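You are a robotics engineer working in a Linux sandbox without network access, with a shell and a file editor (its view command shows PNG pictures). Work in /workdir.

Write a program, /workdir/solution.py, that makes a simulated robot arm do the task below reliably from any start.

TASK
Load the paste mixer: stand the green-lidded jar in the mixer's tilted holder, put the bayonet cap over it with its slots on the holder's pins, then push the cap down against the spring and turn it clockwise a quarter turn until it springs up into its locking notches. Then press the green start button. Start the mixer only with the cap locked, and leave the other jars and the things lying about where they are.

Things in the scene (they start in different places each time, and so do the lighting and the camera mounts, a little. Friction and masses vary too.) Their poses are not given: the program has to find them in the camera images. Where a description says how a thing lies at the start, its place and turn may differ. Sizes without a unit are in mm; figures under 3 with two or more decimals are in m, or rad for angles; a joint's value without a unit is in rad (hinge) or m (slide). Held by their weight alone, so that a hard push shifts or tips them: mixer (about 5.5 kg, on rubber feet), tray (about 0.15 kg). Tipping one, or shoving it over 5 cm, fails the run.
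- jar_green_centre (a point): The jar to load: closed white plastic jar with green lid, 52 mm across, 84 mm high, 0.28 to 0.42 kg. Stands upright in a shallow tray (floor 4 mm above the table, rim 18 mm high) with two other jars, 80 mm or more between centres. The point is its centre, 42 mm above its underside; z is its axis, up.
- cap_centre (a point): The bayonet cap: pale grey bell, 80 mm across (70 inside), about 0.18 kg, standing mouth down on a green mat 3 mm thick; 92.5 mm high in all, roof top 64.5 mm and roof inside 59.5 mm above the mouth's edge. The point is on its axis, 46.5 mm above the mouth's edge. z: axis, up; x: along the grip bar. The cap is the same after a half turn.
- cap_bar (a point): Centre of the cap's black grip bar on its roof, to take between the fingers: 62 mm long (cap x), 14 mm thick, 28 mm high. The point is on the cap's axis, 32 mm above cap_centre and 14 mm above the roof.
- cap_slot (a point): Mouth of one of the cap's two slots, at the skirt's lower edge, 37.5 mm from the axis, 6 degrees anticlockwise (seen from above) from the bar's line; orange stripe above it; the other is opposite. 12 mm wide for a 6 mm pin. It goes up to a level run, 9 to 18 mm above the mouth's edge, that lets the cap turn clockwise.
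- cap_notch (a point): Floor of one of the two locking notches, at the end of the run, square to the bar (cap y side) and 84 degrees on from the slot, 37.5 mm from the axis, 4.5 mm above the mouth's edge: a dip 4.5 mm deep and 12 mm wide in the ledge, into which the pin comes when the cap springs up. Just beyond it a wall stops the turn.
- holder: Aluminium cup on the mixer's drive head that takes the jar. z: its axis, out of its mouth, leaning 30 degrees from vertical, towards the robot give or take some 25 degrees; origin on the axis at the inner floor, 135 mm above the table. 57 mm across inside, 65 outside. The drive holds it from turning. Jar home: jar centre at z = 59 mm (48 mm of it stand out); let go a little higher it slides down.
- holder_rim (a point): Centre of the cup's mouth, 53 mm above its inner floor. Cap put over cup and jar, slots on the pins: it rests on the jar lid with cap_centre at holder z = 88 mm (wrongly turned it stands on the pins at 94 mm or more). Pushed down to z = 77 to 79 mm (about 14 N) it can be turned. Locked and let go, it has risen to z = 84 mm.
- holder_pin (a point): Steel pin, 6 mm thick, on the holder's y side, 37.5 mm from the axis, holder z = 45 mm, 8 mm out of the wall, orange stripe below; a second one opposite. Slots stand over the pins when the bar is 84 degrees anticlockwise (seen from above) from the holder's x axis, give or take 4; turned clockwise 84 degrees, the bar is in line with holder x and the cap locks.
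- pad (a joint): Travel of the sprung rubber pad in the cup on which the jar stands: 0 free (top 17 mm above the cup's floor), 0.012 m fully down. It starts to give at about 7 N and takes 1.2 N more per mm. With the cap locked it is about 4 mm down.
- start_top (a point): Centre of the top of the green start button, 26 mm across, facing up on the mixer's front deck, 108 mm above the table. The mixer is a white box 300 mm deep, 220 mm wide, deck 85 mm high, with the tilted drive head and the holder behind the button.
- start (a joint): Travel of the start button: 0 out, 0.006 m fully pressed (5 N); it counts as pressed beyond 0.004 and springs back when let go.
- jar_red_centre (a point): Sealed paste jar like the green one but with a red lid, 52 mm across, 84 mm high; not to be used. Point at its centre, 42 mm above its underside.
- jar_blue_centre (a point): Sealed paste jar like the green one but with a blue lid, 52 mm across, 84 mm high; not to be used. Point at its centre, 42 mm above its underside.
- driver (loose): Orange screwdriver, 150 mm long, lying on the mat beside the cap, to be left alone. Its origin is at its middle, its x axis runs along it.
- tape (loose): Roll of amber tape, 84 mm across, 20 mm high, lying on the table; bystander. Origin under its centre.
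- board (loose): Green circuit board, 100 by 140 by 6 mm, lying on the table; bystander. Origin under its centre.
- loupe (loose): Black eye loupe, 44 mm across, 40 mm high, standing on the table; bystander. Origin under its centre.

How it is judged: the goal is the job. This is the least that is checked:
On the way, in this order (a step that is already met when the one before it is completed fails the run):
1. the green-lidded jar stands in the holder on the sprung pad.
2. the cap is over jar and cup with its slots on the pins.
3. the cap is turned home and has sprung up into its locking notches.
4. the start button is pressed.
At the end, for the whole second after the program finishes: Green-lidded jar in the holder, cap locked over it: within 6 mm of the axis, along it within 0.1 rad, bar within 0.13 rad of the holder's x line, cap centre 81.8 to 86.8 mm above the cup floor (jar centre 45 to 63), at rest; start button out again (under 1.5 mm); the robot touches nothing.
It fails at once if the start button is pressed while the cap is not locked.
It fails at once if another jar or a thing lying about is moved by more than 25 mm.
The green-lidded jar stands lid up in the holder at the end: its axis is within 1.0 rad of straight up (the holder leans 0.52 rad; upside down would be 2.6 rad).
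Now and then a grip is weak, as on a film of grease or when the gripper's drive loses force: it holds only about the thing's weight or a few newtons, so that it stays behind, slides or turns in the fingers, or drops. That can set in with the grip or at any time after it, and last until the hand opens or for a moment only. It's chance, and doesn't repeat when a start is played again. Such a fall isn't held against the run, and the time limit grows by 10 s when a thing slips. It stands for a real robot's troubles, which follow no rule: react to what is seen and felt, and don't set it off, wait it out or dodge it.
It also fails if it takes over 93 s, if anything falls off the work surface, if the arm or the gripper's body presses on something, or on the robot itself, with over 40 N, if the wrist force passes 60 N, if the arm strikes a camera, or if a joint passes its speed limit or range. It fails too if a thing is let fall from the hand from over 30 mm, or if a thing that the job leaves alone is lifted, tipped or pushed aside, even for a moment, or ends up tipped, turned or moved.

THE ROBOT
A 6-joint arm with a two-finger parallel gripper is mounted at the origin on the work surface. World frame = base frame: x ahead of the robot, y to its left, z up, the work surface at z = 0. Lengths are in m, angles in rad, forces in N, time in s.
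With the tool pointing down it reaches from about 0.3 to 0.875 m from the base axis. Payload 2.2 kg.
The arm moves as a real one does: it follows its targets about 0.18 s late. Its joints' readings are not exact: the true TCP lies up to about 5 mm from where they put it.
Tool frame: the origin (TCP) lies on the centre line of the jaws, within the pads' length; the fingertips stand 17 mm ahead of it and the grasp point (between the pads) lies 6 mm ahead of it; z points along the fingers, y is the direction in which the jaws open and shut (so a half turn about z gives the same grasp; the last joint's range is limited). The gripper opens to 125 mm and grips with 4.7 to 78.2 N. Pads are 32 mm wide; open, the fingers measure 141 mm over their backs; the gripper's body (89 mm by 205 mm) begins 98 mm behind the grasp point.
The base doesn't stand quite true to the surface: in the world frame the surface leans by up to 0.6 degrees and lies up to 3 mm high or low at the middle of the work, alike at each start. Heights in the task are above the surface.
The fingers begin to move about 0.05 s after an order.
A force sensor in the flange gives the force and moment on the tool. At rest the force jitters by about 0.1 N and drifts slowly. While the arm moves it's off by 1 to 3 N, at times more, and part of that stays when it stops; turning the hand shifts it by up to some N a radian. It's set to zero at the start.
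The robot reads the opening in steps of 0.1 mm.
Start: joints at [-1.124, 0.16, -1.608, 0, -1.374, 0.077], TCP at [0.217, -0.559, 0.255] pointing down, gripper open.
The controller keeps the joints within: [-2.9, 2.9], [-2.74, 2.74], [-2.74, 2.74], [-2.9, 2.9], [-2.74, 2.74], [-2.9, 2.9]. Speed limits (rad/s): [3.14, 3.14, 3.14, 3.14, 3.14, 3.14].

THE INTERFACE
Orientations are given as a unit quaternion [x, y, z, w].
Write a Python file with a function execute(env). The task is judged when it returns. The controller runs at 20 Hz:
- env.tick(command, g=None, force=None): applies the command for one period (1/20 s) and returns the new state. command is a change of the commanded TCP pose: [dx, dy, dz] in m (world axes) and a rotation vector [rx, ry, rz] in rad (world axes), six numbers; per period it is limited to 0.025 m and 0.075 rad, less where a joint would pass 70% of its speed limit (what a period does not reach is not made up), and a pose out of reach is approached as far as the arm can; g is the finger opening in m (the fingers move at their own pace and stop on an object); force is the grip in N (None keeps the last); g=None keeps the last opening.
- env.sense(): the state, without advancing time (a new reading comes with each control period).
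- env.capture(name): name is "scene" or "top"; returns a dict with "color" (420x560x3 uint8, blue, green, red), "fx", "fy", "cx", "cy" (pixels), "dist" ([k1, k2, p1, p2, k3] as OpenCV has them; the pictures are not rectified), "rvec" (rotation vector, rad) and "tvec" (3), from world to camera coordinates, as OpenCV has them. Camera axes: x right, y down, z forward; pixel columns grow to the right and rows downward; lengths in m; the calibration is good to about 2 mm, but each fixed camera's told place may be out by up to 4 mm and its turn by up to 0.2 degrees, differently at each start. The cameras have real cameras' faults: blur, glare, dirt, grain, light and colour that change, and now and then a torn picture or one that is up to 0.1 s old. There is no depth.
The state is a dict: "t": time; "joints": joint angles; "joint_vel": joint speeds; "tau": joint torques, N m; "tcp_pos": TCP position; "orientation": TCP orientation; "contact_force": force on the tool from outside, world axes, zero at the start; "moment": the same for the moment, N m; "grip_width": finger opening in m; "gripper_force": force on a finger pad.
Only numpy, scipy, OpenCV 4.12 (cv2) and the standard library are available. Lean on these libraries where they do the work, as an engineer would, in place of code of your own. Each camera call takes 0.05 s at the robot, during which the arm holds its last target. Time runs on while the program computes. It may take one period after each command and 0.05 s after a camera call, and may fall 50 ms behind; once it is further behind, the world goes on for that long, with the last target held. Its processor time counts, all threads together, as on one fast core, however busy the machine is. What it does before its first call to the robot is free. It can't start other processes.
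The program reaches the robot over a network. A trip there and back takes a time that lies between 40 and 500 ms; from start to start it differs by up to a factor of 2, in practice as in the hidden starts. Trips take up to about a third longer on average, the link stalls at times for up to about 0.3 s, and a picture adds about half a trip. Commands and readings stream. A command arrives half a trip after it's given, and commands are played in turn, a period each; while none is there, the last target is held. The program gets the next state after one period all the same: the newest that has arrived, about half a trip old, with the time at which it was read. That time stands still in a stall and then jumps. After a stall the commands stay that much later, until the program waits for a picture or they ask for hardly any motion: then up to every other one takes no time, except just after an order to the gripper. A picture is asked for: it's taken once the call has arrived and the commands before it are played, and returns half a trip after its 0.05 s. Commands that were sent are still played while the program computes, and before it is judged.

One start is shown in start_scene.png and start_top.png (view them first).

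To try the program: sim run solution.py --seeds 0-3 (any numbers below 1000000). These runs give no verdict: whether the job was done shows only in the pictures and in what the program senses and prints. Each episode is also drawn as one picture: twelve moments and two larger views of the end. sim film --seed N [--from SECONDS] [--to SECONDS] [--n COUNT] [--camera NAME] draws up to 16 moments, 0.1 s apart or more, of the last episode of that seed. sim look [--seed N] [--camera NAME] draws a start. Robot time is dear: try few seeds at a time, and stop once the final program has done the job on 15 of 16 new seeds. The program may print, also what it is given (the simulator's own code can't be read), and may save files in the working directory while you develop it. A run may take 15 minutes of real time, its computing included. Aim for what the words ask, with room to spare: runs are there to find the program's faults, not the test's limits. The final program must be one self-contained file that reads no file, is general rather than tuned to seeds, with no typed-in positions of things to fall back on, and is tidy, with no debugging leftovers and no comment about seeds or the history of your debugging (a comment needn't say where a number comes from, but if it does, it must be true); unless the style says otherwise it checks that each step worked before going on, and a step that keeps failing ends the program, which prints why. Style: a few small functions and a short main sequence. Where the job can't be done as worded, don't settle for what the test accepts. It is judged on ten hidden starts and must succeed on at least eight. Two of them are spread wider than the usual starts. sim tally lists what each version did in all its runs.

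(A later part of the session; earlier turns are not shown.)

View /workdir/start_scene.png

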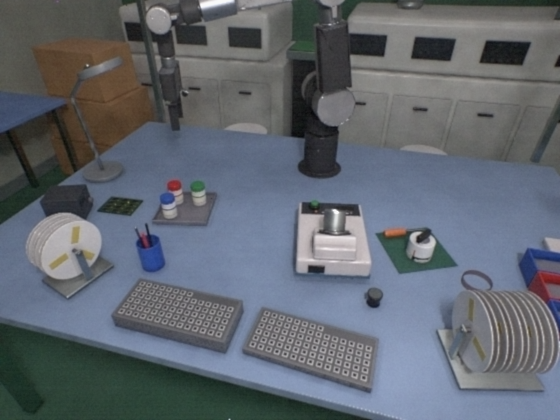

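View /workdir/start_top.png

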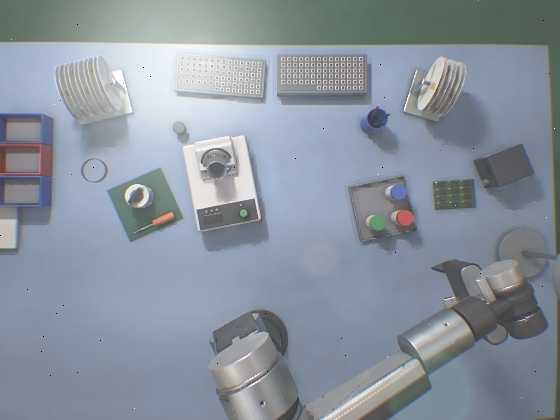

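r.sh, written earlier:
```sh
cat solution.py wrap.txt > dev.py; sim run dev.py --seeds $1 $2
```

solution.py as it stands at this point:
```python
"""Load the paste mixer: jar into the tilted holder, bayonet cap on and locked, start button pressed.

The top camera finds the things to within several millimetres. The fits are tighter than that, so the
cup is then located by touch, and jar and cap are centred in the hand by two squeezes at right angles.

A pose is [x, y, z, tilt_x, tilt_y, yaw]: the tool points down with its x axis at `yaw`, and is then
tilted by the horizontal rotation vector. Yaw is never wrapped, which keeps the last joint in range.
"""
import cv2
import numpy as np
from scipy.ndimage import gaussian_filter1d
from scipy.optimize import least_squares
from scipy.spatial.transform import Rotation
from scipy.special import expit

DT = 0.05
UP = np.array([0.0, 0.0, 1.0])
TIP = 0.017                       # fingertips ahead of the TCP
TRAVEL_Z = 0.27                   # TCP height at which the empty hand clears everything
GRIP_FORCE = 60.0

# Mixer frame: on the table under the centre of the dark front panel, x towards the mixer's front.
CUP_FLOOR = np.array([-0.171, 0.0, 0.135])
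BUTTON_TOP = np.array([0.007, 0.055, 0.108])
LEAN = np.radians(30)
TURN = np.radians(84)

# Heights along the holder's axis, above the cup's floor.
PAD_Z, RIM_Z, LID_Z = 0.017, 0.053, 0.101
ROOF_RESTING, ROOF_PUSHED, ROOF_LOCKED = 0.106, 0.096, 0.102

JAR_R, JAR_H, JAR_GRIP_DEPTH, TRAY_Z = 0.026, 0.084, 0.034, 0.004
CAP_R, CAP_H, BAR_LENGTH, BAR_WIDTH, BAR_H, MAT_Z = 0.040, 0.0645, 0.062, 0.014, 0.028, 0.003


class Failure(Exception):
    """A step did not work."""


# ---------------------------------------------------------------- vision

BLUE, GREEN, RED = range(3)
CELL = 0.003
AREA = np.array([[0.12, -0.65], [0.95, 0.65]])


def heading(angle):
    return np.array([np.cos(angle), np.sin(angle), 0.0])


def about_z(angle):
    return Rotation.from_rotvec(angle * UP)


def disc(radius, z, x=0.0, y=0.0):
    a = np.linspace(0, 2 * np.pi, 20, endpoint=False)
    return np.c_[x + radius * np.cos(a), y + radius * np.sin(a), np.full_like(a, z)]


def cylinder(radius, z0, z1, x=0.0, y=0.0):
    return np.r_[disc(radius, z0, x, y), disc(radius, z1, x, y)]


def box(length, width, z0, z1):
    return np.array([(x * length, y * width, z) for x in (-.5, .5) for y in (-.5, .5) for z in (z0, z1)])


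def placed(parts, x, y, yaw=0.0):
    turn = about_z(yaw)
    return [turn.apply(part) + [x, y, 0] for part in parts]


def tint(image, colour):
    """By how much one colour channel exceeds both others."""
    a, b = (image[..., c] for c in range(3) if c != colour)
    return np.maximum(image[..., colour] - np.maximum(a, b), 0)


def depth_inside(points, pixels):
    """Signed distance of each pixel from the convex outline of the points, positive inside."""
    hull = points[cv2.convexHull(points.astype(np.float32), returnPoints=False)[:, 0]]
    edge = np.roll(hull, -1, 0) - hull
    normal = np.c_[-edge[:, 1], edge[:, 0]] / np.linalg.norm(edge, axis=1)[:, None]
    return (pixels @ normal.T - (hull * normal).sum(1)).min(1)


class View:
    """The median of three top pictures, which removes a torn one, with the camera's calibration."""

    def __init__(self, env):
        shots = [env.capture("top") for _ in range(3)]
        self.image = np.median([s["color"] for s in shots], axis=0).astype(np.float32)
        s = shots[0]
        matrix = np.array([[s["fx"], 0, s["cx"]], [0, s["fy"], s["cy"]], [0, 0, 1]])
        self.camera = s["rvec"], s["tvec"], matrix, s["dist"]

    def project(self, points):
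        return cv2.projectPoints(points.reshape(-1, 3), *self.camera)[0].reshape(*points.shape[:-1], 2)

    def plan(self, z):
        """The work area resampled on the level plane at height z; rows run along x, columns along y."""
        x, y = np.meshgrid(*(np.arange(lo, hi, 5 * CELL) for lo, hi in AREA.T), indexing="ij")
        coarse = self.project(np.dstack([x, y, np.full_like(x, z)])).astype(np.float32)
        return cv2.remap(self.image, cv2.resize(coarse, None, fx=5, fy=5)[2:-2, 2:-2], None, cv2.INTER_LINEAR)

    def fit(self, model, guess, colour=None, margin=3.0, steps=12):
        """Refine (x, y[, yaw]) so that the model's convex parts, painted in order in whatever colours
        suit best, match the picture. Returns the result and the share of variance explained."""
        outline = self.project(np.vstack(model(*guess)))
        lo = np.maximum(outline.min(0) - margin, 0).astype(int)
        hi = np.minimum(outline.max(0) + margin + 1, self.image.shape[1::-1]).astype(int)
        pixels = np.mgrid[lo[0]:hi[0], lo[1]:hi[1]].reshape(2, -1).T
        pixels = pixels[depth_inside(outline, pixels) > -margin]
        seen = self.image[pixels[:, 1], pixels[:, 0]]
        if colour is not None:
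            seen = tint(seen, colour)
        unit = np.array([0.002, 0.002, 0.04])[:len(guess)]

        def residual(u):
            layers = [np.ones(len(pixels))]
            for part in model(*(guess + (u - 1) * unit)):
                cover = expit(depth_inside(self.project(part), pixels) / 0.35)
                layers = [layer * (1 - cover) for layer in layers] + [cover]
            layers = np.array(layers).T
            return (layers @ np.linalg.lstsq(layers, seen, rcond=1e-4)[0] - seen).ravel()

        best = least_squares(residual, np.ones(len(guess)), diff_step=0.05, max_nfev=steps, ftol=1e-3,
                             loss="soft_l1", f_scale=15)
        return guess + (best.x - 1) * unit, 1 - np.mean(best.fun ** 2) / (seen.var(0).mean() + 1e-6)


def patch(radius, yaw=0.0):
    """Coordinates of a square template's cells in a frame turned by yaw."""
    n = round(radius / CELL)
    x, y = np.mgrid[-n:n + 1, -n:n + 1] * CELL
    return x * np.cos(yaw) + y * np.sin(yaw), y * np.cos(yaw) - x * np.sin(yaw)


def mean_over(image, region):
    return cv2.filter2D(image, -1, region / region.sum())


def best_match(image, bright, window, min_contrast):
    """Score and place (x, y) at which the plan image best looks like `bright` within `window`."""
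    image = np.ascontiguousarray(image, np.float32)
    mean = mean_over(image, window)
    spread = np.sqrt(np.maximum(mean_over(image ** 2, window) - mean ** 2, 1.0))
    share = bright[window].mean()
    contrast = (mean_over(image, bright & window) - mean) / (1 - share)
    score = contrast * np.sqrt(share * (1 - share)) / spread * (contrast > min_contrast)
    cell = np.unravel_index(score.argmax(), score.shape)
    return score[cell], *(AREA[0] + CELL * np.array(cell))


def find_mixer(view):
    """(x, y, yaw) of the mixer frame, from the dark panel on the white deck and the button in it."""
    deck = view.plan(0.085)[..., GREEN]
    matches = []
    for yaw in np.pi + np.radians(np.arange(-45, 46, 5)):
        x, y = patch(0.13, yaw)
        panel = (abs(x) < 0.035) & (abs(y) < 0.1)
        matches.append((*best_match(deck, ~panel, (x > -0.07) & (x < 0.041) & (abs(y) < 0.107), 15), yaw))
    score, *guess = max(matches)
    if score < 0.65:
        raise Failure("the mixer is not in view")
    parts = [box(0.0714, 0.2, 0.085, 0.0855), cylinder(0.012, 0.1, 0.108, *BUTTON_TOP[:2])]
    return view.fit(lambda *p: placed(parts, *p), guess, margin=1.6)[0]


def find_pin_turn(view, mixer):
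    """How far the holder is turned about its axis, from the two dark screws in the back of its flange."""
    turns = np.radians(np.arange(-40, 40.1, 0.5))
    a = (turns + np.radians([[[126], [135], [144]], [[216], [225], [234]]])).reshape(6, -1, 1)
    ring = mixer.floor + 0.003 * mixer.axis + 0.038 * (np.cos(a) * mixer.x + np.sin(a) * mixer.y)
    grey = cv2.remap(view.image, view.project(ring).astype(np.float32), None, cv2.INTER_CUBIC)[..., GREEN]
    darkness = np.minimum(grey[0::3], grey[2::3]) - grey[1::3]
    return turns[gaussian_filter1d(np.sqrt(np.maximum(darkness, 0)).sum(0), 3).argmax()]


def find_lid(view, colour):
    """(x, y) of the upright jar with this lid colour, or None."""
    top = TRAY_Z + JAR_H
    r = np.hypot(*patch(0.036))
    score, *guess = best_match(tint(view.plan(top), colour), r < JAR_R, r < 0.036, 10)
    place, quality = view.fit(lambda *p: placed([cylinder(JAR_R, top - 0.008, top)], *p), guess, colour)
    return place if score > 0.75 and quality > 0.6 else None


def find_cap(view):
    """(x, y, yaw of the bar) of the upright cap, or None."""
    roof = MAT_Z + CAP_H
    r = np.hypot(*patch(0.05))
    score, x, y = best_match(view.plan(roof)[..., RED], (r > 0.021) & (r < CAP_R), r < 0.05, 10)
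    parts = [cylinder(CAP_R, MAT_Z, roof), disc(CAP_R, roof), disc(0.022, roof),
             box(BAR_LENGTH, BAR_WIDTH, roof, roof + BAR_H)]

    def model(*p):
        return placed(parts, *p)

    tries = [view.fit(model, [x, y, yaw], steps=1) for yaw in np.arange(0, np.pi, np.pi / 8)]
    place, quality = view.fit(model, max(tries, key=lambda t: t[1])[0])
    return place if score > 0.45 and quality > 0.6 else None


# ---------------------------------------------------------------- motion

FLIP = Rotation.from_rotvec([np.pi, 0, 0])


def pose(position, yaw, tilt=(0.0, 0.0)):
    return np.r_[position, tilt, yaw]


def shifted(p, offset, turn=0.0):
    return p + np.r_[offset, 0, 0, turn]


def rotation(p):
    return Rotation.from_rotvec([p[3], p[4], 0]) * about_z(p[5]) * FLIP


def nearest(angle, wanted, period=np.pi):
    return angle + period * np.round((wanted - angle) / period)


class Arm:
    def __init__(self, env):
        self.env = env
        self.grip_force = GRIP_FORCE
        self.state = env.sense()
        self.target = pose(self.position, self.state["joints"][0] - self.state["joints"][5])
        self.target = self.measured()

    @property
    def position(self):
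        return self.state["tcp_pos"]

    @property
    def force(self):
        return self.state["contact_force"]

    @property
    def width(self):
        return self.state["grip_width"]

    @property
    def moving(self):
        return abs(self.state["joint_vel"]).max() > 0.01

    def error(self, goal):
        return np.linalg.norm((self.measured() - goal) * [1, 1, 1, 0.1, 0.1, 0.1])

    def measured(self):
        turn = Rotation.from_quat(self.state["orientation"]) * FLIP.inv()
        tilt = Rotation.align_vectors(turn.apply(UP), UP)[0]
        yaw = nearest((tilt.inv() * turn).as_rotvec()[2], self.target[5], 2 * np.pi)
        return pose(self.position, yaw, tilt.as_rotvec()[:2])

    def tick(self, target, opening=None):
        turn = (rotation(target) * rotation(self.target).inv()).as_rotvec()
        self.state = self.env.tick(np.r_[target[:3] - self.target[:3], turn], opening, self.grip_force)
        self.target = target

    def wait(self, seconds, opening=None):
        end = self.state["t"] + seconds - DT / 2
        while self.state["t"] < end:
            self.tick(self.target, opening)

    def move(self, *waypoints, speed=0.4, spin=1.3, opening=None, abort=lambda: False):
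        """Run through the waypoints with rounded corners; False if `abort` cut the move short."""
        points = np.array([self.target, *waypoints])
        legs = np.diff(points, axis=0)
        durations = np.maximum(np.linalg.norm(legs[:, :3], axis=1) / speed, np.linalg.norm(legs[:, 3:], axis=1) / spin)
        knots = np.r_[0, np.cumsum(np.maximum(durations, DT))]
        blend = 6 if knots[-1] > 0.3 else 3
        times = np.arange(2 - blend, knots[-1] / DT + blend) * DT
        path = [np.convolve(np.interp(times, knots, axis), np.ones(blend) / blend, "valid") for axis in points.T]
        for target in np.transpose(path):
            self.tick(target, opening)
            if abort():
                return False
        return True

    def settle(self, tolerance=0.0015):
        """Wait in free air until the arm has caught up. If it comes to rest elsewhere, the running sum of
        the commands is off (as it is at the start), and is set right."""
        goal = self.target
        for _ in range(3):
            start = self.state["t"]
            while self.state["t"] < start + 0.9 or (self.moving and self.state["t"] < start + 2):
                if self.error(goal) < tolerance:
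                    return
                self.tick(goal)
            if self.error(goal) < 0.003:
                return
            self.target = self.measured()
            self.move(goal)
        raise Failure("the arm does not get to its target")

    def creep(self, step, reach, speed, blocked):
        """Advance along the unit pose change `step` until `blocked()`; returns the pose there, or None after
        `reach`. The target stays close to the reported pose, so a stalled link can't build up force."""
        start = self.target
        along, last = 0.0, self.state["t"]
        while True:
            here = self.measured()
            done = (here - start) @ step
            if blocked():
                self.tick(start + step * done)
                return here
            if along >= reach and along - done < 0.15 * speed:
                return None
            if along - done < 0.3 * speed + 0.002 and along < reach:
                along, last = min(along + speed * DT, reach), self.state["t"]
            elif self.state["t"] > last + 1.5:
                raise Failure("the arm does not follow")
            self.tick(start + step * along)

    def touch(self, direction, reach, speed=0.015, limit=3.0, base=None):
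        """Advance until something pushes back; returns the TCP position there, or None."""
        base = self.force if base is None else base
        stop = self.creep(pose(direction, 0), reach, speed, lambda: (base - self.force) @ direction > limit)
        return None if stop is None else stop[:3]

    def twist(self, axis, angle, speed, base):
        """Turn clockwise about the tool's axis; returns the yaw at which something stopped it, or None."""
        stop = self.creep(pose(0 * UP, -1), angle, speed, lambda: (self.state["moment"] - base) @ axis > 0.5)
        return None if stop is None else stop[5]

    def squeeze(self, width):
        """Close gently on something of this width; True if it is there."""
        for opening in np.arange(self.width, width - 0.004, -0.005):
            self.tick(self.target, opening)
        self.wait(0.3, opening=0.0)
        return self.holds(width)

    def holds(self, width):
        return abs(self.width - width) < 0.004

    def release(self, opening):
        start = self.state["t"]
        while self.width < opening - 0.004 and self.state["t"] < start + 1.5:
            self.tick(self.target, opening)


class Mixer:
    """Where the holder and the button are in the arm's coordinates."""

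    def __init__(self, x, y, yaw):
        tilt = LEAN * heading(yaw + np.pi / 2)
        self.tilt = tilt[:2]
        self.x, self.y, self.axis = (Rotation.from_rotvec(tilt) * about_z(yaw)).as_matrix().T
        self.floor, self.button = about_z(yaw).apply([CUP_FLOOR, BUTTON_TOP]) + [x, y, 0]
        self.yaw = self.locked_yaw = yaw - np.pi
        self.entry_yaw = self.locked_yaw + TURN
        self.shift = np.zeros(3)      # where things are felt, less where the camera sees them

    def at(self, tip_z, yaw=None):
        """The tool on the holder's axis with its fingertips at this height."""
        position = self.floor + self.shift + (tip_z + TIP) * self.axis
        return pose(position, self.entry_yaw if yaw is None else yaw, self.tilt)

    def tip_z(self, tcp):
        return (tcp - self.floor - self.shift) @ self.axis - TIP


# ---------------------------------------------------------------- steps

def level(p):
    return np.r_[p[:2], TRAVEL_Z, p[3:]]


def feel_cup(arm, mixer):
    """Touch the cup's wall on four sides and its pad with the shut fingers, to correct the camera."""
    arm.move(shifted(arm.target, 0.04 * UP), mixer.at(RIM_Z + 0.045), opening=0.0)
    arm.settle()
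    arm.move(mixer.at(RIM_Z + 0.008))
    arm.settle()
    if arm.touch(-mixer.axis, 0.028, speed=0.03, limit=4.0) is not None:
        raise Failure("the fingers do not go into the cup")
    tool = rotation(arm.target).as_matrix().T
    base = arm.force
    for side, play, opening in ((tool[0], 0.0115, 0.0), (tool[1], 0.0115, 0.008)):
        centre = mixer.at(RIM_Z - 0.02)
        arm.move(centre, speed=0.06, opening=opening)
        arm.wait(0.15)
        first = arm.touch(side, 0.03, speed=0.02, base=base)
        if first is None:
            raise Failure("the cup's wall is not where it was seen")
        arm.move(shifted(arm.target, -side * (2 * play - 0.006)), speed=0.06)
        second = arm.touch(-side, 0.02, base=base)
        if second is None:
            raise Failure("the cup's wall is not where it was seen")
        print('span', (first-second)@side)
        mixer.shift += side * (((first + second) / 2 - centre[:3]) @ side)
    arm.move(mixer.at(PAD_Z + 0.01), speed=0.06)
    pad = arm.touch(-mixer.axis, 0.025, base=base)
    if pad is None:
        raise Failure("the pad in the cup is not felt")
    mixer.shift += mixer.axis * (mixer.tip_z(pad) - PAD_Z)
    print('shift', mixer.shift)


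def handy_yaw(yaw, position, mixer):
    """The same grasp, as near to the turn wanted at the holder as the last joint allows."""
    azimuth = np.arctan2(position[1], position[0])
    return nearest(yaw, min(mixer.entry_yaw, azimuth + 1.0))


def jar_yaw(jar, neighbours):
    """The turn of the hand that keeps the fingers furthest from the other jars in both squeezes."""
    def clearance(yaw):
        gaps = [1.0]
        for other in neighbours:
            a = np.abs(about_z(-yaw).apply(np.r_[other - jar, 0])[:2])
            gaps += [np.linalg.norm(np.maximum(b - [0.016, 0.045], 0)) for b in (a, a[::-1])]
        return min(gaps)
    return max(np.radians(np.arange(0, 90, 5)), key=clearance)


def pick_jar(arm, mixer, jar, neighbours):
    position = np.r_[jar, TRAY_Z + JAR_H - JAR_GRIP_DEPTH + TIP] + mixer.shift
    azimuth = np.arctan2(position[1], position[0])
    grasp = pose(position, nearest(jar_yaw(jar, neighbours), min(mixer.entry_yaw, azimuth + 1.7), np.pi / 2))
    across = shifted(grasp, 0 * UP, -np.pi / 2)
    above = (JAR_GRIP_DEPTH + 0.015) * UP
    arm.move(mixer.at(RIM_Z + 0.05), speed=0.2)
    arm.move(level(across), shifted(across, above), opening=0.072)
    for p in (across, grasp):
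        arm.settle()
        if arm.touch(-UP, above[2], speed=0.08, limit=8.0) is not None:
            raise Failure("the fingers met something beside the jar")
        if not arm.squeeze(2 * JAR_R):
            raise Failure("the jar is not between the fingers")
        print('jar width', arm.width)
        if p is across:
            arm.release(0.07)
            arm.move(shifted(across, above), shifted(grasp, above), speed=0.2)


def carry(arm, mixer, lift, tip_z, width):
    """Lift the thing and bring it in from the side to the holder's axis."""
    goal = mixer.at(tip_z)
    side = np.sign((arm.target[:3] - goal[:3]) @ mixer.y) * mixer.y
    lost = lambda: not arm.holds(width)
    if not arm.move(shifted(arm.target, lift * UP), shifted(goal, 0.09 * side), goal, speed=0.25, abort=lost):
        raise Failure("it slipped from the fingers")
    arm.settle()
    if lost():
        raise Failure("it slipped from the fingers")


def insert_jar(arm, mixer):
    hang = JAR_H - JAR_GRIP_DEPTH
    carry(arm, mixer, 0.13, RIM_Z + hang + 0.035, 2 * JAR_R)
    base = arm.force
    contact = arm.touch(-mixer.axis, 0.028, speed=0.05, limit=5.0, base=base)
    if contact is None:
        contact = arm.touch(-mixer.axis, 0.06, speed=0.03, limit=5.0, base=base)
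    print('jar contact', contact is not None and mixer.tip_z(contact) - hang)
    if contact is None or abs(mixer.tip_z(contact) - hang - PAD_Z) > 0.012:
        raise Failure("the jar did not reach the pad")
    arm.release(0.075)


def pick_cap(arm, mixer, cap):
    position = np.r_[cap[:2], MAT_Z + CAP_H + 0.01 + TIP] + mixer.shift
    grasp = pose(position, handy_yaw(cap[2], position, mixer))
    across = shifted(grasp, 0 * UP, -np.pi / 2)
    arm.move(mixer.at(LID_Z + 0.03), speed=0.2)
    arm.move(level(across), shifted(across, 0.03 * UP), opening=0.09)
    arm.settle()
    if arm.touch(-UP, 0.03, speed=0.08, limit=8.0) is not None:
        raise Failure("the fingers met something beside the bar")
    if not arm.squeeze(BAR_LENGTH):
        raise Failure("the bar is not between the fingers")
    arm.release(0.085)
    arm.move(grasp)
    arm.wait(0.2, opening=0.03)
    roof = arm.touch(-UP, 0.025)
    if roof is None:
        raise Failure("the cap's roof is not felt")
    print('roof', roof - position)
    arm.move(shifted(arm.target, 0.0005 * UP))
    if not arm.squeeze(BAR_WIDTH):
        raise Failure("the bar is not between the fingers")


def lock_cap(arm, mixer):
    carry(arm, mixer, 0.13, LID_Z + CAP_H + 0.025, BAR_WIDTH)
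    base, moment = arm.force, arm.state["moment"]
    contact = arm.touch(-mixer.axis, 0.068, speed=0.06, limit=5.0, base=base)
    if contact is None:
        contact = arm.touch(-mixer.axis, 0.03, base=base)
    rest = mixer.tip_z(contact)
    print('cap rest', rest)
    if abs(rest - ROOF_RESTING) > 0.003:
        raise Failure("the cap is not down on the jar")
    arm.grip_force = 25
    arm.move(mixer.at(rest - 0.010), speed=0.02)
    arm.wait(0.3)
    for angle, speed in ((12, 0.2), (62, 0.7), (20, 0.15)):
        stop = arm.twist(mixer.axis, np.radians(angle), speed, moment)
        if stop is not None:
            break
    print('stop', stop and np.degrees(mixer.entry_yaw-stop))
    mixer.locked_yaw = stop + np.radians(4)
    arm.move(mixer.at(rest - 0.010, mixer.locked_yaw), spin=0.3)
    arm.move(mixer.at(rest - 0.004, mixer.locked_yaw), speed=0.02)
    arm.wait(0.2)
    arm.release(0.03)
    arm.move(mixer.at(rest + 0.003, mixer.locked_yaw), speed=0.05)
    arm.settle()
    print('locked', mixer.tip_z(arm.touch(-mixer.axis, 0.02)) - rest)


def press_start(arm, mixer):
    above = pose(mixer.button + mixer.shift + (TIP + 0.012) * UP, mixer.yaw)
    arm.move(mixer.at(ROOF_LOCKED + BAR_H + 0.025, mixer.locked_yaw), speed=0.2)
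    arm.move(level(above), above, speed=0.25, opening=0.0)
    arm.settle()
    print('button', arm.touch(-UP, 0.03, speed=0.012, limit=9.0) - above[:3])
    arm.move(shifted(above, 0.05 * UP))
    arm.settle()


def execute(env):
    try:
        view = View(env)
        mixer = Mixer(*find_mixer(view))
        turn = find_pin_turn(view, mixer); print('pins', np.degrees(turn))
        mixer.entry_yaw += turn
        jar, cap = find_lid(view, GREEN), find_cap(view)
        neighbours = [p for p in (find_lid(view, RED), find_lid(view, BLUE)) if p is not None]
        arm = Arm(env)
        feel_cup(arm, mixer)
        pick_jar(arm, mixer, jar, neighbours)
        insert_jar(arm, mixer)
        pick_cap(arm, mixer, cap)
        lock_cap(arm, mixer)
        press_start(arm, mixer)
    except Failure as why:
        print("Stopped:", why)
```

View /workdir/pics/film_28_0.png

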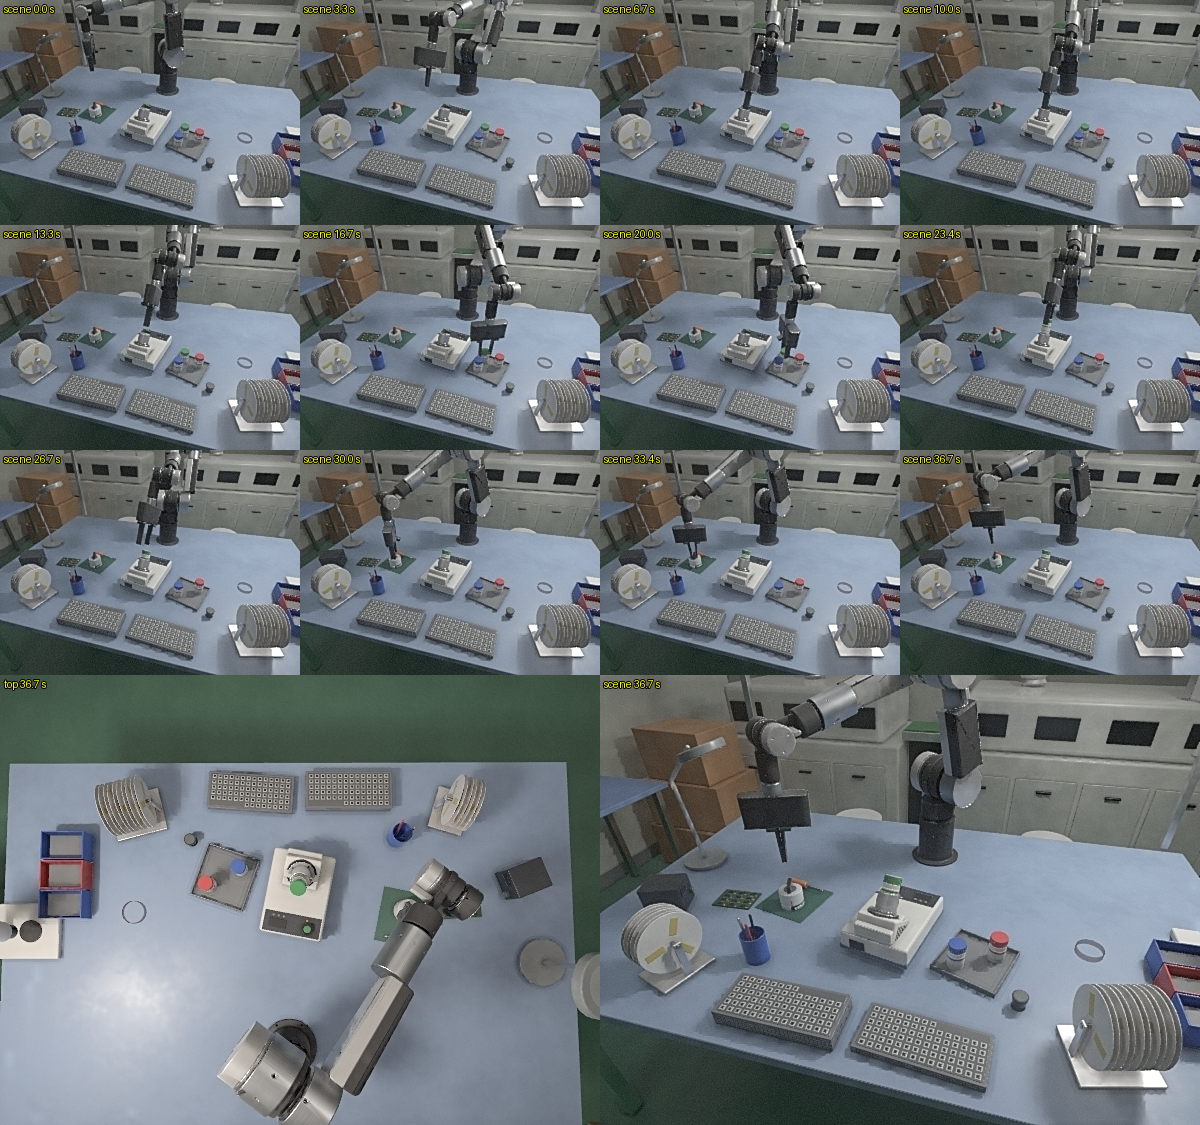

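```bash
cd /workdir; cat > edlib.py <<'E'
s=open('solution.py').read()
def rep(a,b):
    global s
    assert s.count(a)==1,a
    s=s.replace(a,b)
def repfn(start,end,new):
    global s
    i=s.index(start); j=s.index(end,i+1) if end else len(s); s=s[:i]+new+s[j:]
def save(): open('solution.py','w').write(s)
E
cat > ed.py <<'E'
from edlib import *
rep('''    """A step did not work."""
''','''    """A step did not work."""


class Slip(Failure):
    """The thing is not in the hand, so it has to be looked for again."""
''')
repfn('    def squeeze(','    def holds(','''    def squeeze(self, width):
        """Close gently on something of this width, afresh if the grip feels weak."""
        for _ in range(3):
            for opening in np.arange(self.width, width - 0.004, -0.005):
                self.tick(self.target, opening)
            self.wait(0.3, opening=0.0)
            if not self.holds(width):
                self.wait(0.4)
            if not self.holds(width):
                raise Slip("nothing of the right width is between the fingers")
            if self.state["gripper_force"] > self.grip_force / 2:
                return
            print("The grip is weak; gripping again.")
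            self.release(width + 0.016)
        raise Failure("the gripper has lost its force")

''')
repfn('class Mixer',None,'''class Mixer:
    """Where the holder and the button are in the arm's coordinates."""

    def __init__(self, view):
        x, y, yaw = find_mixer(view)
        tilt = LEAN * heading(yaw + np.pi / 2)
        self.tilt = tilt[:2]
        self.x, self.y, self.axis = (Rotation.from_rotvec(tilt) * about_z(yaw)).as_matrix().T
        self.floor, self.button = about_z(yaw).apply([CUP_FLOOR, BUTTON_TOP]) + [x, y, 0]
        self.yaw = yaw - np.pi                  # hand turn with the pads facing sideways
        self.cross_yaw = self.yaw + np.pi / 2   # hand turn with one pad under the leaning thing
        self.slot_yaw = self.yaw + TURN + find_pin_turn(view, self)
        self.shift = np.zeros(3)                # where things are felt, less where the camera sees them

    def at(self, tip_z, yaw):
        """The hand on the holder's axis with its fingertips at this height."""
        return pose(self.floor + self.shift + (tip_z + TIP) * self.axis, yaw, self.tilt)

    def tip_z(self, tcp):
        return (tcp - self.floor - self.shift) @ self.axis - TIP


# ---------------------------------------------------------------- steps

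def overhead(p):
    return pose(np.r_[p[:2], TRAVEL_Z], p[5], p[3:5])


def azimuth(p):
    return np.arctan2(p[1], p[0])


def along_axis(arm, mixer, tip_z, **how):
    """Move parallel to the holder's axis to this fingertip height."""
    arm.move(shifted(arm.target, (tip_z - mixer.tip_z(arm.target[:3])) * mixer.axis), **how)


def feel_down(arm, mixer, lowest, **how):
    """Fingertip height of the first contact down the holder's axis; minus infinity if there is none."""
    contact = arm.touch(-mixer.axis, mixer.tip_z(arm.target[:3]) - lowest, **how)
    return -np.inf if contact is None else mixer.tip_z(contact)


def enter_cup(arm, mixer):
    """Put the shut fingers into the cup, trying beside the seen place if they land on the rim."""
    arm.move(shifted(arm.target, 0.04 * UP), mixer.at(RIM_Z + 0.04, mixer.cross_yaw), opening=0.0)
    arm.settle()
    for x, y in ((0, 0), (0, 8), (0, -8), (10, 0), (-10, 0), (7, 14), (7, -14), (-7, 14), (-7, -14)):
        mixer.shift = (x * mixer.x + y * mixer.y) / 1000
        arm.move(mixer.at(RIM_Z + 0.012, mixer.cross_yaw), speed=0.1)
        arm.settle()
        if feel_down(arm, mixer, RIM_Z - 0.018, speed=0.03, limit=4.0) < RIM_Z - 0.012:
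            return
        along_axis(arm, mixer, RIM_Z + 0.012, speed=0.1)
    raise Failure("the fingers do not go into the cup")


def feel_cup(arm, mixer):
    """Touch the cup's wall on four sides, and its pad, to correct what the camera said."""
    enter_cup(arm, mixer)
    base = arm.force
    for side, opening in ((mixer.y, 0.0), (mixer.x, 0.008)):
        centre = mixer.at(RIM_Z - 0.018, mixer.cross_yaw)
        arm.move(centre, speed=0.06, opening=opening)
        arm.wait(0.25)
        first = arm.touch(side, 0.03, speed=0.02, base=base)
        arm.move(shifted(arm.target, -0.012 * side), speed=0.06)
        second = arm.touch(-side, 0.025, speed=0.02, base=base)
        if first is None or second is None or not 0.01 < (first - second) @ side < 0.028:
            raise Failure("the cup's wall is not felt where it was seen")
        mixer.shift += side * (((first + second) / 2 - centre[:3]) @ side)
    arm.move(mixer.at(PAD_Z + 0.012, mixer.cross_yaw), speed=0.06)
    pad = feel_down(arm, mixer, PAD_Z - 0.015, base=base)
    if not np.isfinite(pad):
        raise Failure("the pad in the cup is not felt")
    mixer.shift += (pad - PAD_Z) * mixer.axis
    print('DBG shift', mixer.shift, pad)
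    along_axis(arm, mixer, RIM_Z + 0.05, speed=0.2)


def descend(arm, distance):
    """Lower the open fingers beside a thing, stopping if they land on something."""
    arm.settle()
    if arm.touch(-UP, distance, speed=0.07, limit=6.0) is not None:
        raise Slip("the fingers landed on something")


def jar_yaw(jar, neighbours):
    """The turn of the hand that keeps the fingers furthest from the other jars in both squeezes."""
    def clearance(yaw):
        gaps = [1.0]
        for other in neighbours:
            a = np.abs(about_z(-yaw).apply(np.r_[other - jar, 0])[:2])
            gaps += [np.linalg.norm(np.maximum(b - [0.016, 0.045], 0)) for b in (a, a[::-1])]
        return min(gaps)
    return max(np.radians(np.arange(0, 90, 5)), key=clearance)


def pick_jar(arm, mixer, view):
    jar = find_lid(view, GREEN)
    if jar is None:
        raise Failure("the green-lidded jar is not in view")
    neighbours = [p for p in (find_lid(view, RED), find_lid(view, BLUE)) if p is not None]
    position = np.r_[jar, TRAY_Z + JAR_H - JAR_GRIP_DEPTH + TIP] + mixer.shift
    wanted = min(mixer.cross_yaw, azimuth(position) + 1.7)
    grasp = pose(position, nearest(jar_yaw(jar, neighbours), wanted, np.pi / 2))
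    across = shifted(grasp, 0 * UP, -np.pi / 2)
    drop = JAR_GRIP_DEPTH + 0.015
    arm.move(overhead(across), shifted(across, drop * UP), opening=0.072)
    descend(arm, drop)
    arm.squeeze(2 * JAR_R)
    arm.release(0.07)
    arm.move(shifted(across, drop * UP), shifted(grasp, drop * UP), speed=0.2)
    descend(arm, drop)
    arm.squeeze(2 * JAR_R)


def pick_cap(arm, mixer, view):
    cap = find_cap(view)
    if cap is None:
        raise Failure("the cap is not in view")
    position = np.r_[cap[:2], MAT_Z + CAP_H + 0.01 + TIP] + mixer.shift
    grasp = pose(position, nearest(cap[2], min(mixer.slot_yaw, azimuth(position) + 1.0)))
    across = shifted(grasp, 0 * UP, -np.pi / 2)
    arm.move(overhead(across), shifted(across, 0.03 * UP), opening=0.09)
    descend(arm, 0.03)
    arm.squeeze(BAR_LENGTH)
    arm.release(0.085)
    arm.move(grasp)
    arm.wait(0.2, opening=0.03)
    if arm.touch(-UP, 0.025) is None:
        raise Slip("the cap's roof is not felt")
    arm.move(shifted(arm.target, 0.0005 * UP))
    arm.squeeze(BAR_WIDTH)


def carry(arm, mixer, goal, width):
    """Lift the thing clear of the jars and bring it in from the side. Returns the way back."""
    side = np.sign((arm.target[:3] - goal[:3]) @ mixer.y) * mixer.y
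    way = [shifted(arm.target, 0.13 * UP), shifted(goal, 0.09 * side)]
    if arm.move(*way, goal, speed=0.25, abort=lambda: not arm.holds(width)):
        arm.settle()
    if not arm.holds(width):
        raise Slip("it slipped from the fingers")
    return way[::-1]


def put_back(arm, mixer, way, why):
    """Set a thing that sits badly in the hand down where it was taken from."""
    arm.move(shifted(arm.target, 0.05 * mixer.axis), *way, shifted(way[-1], -0.09 * UP), speed=0.25)
    arm.settle()
    arm.touch(-UP, 0.045, speed=0.03)
    raise Slip(why)


def jar_is_home(arm, mixer):
    """Feel for the lid with the shut fingers."""
    arm.move(mixer.at(LID_Z + 0.045, mixer.cross_yaw), speed=0.2)
    arm.settle(0.004)
    arm.wait(0.2, opening=0.0)
    lid = feel_down(arm, mixer, LID_Z - 0.008, speed=0.025)
    along_axis(arm, mixer, LID_Z + 0.045, speed=0.2)
    return abs(lid - LID_Z) < 0.004


def load_jar(arm, mixer, view):
    pick_jar(arm, mixer, view)
    hang = JAR_H - JAR_GRIP_DEPTH
    way = carry(arm, mixer, mixer.at(RIM_Z + hang + 0.035, mixer.cross_yaw), 2 * JAR_R)
    underside = feel_down(arm, mixer, RIM_Z + 0.003, speed=0.035, limit=5.0) - hang
    print('DBG underside', underside)
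    held = arm.holds(2 * JAR_R)
    if held and underside > RIM_Z - 0.012:
        put_back(arm, mixer, way, "the jar caught on the cup's rim")
    arm.release(0.075)
    along_axis(arm, mixer, LID_Z + 0.03, speed=0.2)
    if not (held and abs(underside - PAD_Z) < 0.008) and not jar_is_home(arm, mixer):
        raise Slip("the jar is not on the pad")


def regrip_cap(arm, mixer):
    """Let the cap rest on the holder and take it again, centred, with the fingertips on its roof."""
    arm.release(0.03)
    arm.move(mixer.at(mixer.tip_z(arm.position) + 0.003, arm.target[5]), speed=0.05)
    arm.wait(0.3)
    roof = feel_down(arm, mixer, ROOF_PUSHED - 0.003)
    if not np.isfinite(roof):
        raise Slip("the cap is not on the holder")
    arm.squeeze(BAR_WIDTH)
    return roof


def tap(arm, mixer, roof, sideways, turn):
    """Lift the cap a little, shift it along its bar or turn it, and lower it again."""
    yaw = mixer.slot_yaw + turn
    goal = mixer.at(roof + 0.003, yaw)
    along_axis(arm, mixer, roof + 0.003, speed=0.05)
    arm.move(shifted(goal, sideways * rotation(goal).apply([1, 0, 0])), speed=0.05, spin=1.0)
    arm.wait(0.3)
    return feel_down(arm, mixer, ROOF_PUSHED)


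def seat_cap(arm, mixer, view):
    """Bring the cap down onto the jar's lid with its slots on the pins."""
    pick_cap(arm, mixer, view)
    way = carry(arm, mixer, mixer.at(LID_Z + CAP_H + 0.028, mixer.slot_yaw), BAR_WIDTH)
    base = arm.force
    roof = feel_down(arm, mixer, ROOF_ON_RIM + 0.006, speed=0.05, limit=5.0, base=base)
    if arm.holds(BAR_WIDTH) and roof > LID_Z + CAP_H - 0.015:
        put_back(arm, mixer, way, "the cap caught on the jar's lid")
    if not np.isfinite(roof):
        roof = feel_down(arm, mixer, ROOF_PUSHED, base=base)
    print('DBG roof', roof)
    if abs(roof - ROOF_RESTING) > 0.0015 or not arm.holds(BAR_WIDTH):
        roof = regrip_cap(arm, mixer)
    for sideways in (0.0035, -0.0035, 0.007, -0.007):
        if roof > ROOF_ON_RIM - 0.003:
            tap(arm, mixer, roof, sideways, 0.0)
            roof = regrip_cap(arm, mixer)
    for turn in np.radians([sign * a for a in range(6, 49, 6) for sign in (1, -1)]):
        if abs(roof - ROOF_ON_PINS) < 0.003:
            roof = tap(arm, mixer, roof, 0.0, turn)
    print('DBG roof', roof)
    if not abs(roof - ROOF_RESTING) < 0.003:
        raise Failure("the cap does not come down onto the jar")
    mixer.slot_yaw = arm.target[5]


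def push_and_turn(arm, mixer, roof):
    """Push the cap down to this height and turn it to its stop, slowly where a pin may meet a wall."""
    moment = arm.state["moment"]
    along_axis(arm, mixer, roof - 0.001, speed=0.025)
    arm.wait(0.5)
    arm.move(shifted(arm.target, np.clip(roof - mixer.tip_z(arm.position), -0.002, 0.002) * mixer.axis))
    for angle, speed in ((10, 0.25), (76, 0.7), (97, 0.18)):
        left = arm.target[5] - (mixer.slot_yaw - np.radians(angle))
        if left > 0 and arm.twist(mixer.axis, left, speed, moment) is not None:
            break
    turned = mixer.slot_yaw - arm.target[5]
    print('DBG turned', np.degrees(turned), mixer.tip_z(arm.position))
    arm.move(shifted(arm.target, 0 * UP, np.radians(4)), spin=0.3)
    return turned


def lock_cap(arm, mixer):
    arm.grip_force = TURN_FORCE
    for depth in (0.0, -0.0008, 0.0008):
        turned = push_and_turn(arm, mixer, ROOF_PUSHED + depth)
        along_axis(arm, mixer, ROOF_LOCKED - 0.001, speed=0.02)
        arm.wait(0.2)
        arm.release(0.03)
        along_axis(arm, mixer, ROOF_RESTING + 0.003, speed=0.05)
        arm.settle()
        roof = feel_down(arm, mixer, ROOF_PUSHED - 0.003)
        print('DBG locked', roof)
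        if turned > TURN - 0.1 and abs(roof - ROOF_LOCKED) < 0.002:
            return along_axis(arm, mixer, ROOF_LOCKED + BAR_H + 0.025, speed=0.2)
        print("The cap has not sprung into its notches; turning again.")
        arm.squeeze(BAR_WIDTH)
    raise Failure("the cap does not lock")


def press_start(arm, mixer):
    """Press until the button has given way and met its stop."""
    above = pose(mixer.button + mixer.shift + (TIP + 0.012) * UP, mixer.yaw)
    arm.move(overhead(above), above, speed=0.25, opening=0.0)
    for _ in range(3):
        arm.settle()
        base = arm.force
        top = arm.touch(-UP, 0.022, speed=0.012, limit=1.5, base=base)
        stop = None if top is None else arm.touch(-UP, 0.015, speed=0.012, limit=8.0, base=base)
        arm.move(above, speed=0.1)
        if stop is not None and top[2] - stop[2] > 0.003:
            print('DBG button', top[2] - stop[2])
            arm.move(shifted(above, 0.05 * UP))
            return arm.settle()
    raise Failure("the start button does not give way")


def look_again(arm):
    """Let go, swing the arm out of the top camera's way and take a new picture."""
    arm.release(max(arm.width + 0.02, 0.04))
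    back = rotation(arm.target).apply([0, 0, -0.05])
    aside = 1.2 if arm.target[1] > 0 else -1.2
    arm.move(shifted(arm.target, back), pose(np.r_[(arm.target[:3] + back)[:2], 0.3], arm.target[5]),
             pose(0.5 * heading(aside) + 0.3 * UP, np.clip(arm.target[5], aside - 1.5, aside + 1.5)))
    arm.settle(0.01)
    return View(arm.env)


def with_retries(step, arm, mixer, view):
    for _ in range(3):
        try:
            return step(arm, mixer, view)
        except Slip as why:
            print(f"{step.__name__}: {why}; looking again.", 'DBG', arm.state['t'])
            view = look_again(arm)
    raise Failure(f"{step.__name__} failed three times")


def execute(env):
    try:
        view = View(env)
        mixer = Mixer(view)
        arm = Arm(env)
        feel_cup(arm, mixer)
        with_retries(load_jar, arm, mixer, view)
        with_retries(seat_cap, arm, mixer, view)
        lock_cap(arm, mixer)
        press_start(arm, mixer)
        print("Done: jar loaded, cap locked, start pressed.")
    except Failure as why:
        print("Stopped:", why)
''')
rep("ROOF_RESTING, ROOF_PUSHED, ROOF_LOCKED = 0.106, 0.096, 0.102","ROOF_ON_RIM, ROOF_ON_PINS, ROOF_RESTING, ROOF_LOCKED, ROOF_PUSHED = 0.1175, 0.112, 0.106, 0.102, 0.096")
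rep("GRIP_FORCE = 60.0","GRIP_FORCE, TURN_FORCE = 60.0, 25.0")
rep('''        stop = self.creep(pose(0 * UP, -1), angle, speed, lambda: (self.state["moment"] - base) @ axis > 0.5)
''','''        pried = self.width + 0.001
        stop = self.creep(pose(0 * UP, -1), angle, speed,
                          lambda: (self.state["moment"] - base) @ axis > 0.45 or self.width > pried)
''')
save()
E
python3 ed.py; sh r.sh 0-7 | grep -v drawn
```

```text
seed 0: ran (57.65 s, 0.99 s of it while the program computed)
  peaks (forces smoothed over 0.04 s; joint_speed as a share of its limit): {'wrist_N': 19.44, 'joint_speed': 0.42}
  printed:
    DBG shift [-0.00508971 -0.00478799 -0.00094614] 0.018211935506421695
    DBG underside 0.017115512910949204
    DBG roof 0.10589251994848888
    DBG roof 0.10589251994848888
    DBG turned 88.66747575802853 0.0960103401958118
    DBG locked 0.10248634576437735
    DBG button 0.005786463068480935
    Done: jar loaded, cap locked, start pressed.
    logs/218939_17514.pkl
seed 1: ran (60.71 s, 0.99 s of it while the program computed)
  peaks (forces smoothed over 0.04 s; joint_speed as a share of its limit): {'wrist_N': 19.3, 'joint_speed': 0.52}
  printed:
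    DBG shift [ 0.00183283 -0.01250403 -0.00050799] 0.016767761909292078
    DBG underside 0.01844263729729348
    DBG roof 0.10592610311270044
    DBG roof 0.10592610311270044
    DBG turned 89.23415236817256 0.09590258997045695
    DBG locked 0.10247976045030527
    DBG button 0.004694287124679827
    Done: jar loaded, cap locked, start pressed.
    logs/218950_17517.pkl
seed 2: ran (56.63 s, 0.99 s of it while the program computed)
  peaks (forces smoothed over 0.04 s; joint_speed as a share of its limit): {'wrist_N': 18.63, 'joint_speed': 0.46}
  printed:
    DBG shift [-0.00639946 -0.00381037 -0.00046164] 0.019443056970365517
    DBG underside 0.019253933861977227
    DBG roof 0.10636678441867053
    DBG roof 0.10636678441867053
    DBG turned 89.07042076313367 0.09580363847500685
    DBG locked 0.10250033510098265
    DBG button 0.005226177266576315
    Done: jar loaded, cap locked, start pressed.
    logs/218944_17516.pkl
seed 3: ran (59.39 s, 0.99 s of it while the program computed)
  peaks (forces smoothed over 0.04 s; joint_speed as a share of its limit): {'wrist_N': 19.82, 'joint_speed': 0.51}
  printed:
    DBG shift [-0.00148525 -0.00077908 -0.00057581] 0.017255199618815227
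    DBG underside 0.015168372477839295
    DBG roof 0.10614948151346841
    DBG roof 0.10614948151346841
    DBG turned 89.79585846605995 0.09604468136046063
    DBG locked 0.10240866370294266
    DBG button 0.005416955660586684
    Done: jar loaded, cap locked, start pressed.
    logs/218939_17515.pkl
seed 4: ran (44.42 s, 1.35 s of it while the program computed)
  peaks (forces smoothed over 0.04 s; joint_speed as a share of its limit): {'wrist_N': 28.16, 'joint_speed': 0.48}
  printed:
    DBG shift [-0.00845783 -0.00200615  0.0152824 ] 0.03422947129842362
    load_jar: the fingers landed on something; looking again. DBG 20.6333
    load_jar: the fingers landed on something; looking again. DBG 30.325
    load_jar: the fingers landed on something; looking again. DBG 40.4583
    Stopped: load_jar failed three times
    logs/219043_17527.pkl
seed 5: ran (59.23 s, 1.04 s of it while the program computed)
  peaks (forces smoothed over 0.04 s; joint_speed as a share of its limit): {'wrist_N': 20.77, 'joint_speed': 0.5}
  printed:
    DBG shift [-0.00075193 -0.00399673 -0.00067729] 0.016610981509761737
    DBG underside 0.016152401635204247
    DBG roof 0.10631853144849553
    DBG roof 0.10631853144849553
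    DBG turned 88.5806690688854 0.09594129062284185
    DBG locked 0.10241093079014729
    DBG button 0.005825271158067538
    Done: jar loaded, cap locked, start pressed.
    logs/219096_17530.pkl
seed 6: ran (76.61 s, 1.12 s of it while the program computed)
  peaks (forces smoothed over 0.04 s; joint_speed as a share of its limit): {'wrist_N': 44.91, 'joint_speed': 0.49}
  printed:
    DBG shift [ 0.00111597 -0.00221272 -0.00343543] 0.013415274490693886
    DBG underside 0.01887193386280729
    seat_cap: it slipped from the fingers; looking again. DBG 38.0583
    DBG roof 0.10921608827437053
    DBG roof 0.10876149748773954
    DBG turned 84.92200092537155 0.09697419464527149
    DBG locked 0.105277929101767
    The cap has not sprung into its notches; turning again.
    DBG turned 84.90603085892985 0.09679585848984608
    DBG locked 0.10553168265865635
    The cap has not sprung into its notches; turning again.
    DBG turned 87.72478736424975 0.0971534930774357
    DBG locked 0.10538744108201928
    The cap has not sprung into its notches; turning again.
    Stopped: the cap does not lock
    logs/219199_17544.pkl
seed 7: ran (59.93 s, 1.95 s of it while the program computed)
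  peaks (forces smoothed over 0.04 s; joint_speed as a share of its limit): {'wrist_N': 20.4, 'joint_speed': 0.43}
  printed:
    DBG shift [ 0.00151416 -0.00194853 -0.00077286] 0.015472291902514396
    DBG underside 0.020676939348313078
    DBG roof 0.10686316418323408
    DBG roof 0.10686316418323408
    DBG turned 87.26324731927414 0.09577843832414691
    DBG locked 0.10314232631446142
    DBG button 0.005830986697554719
    Done: jar loaded, cap locked, start pressed.
    logs/219106_17695.pkl
8 run
```

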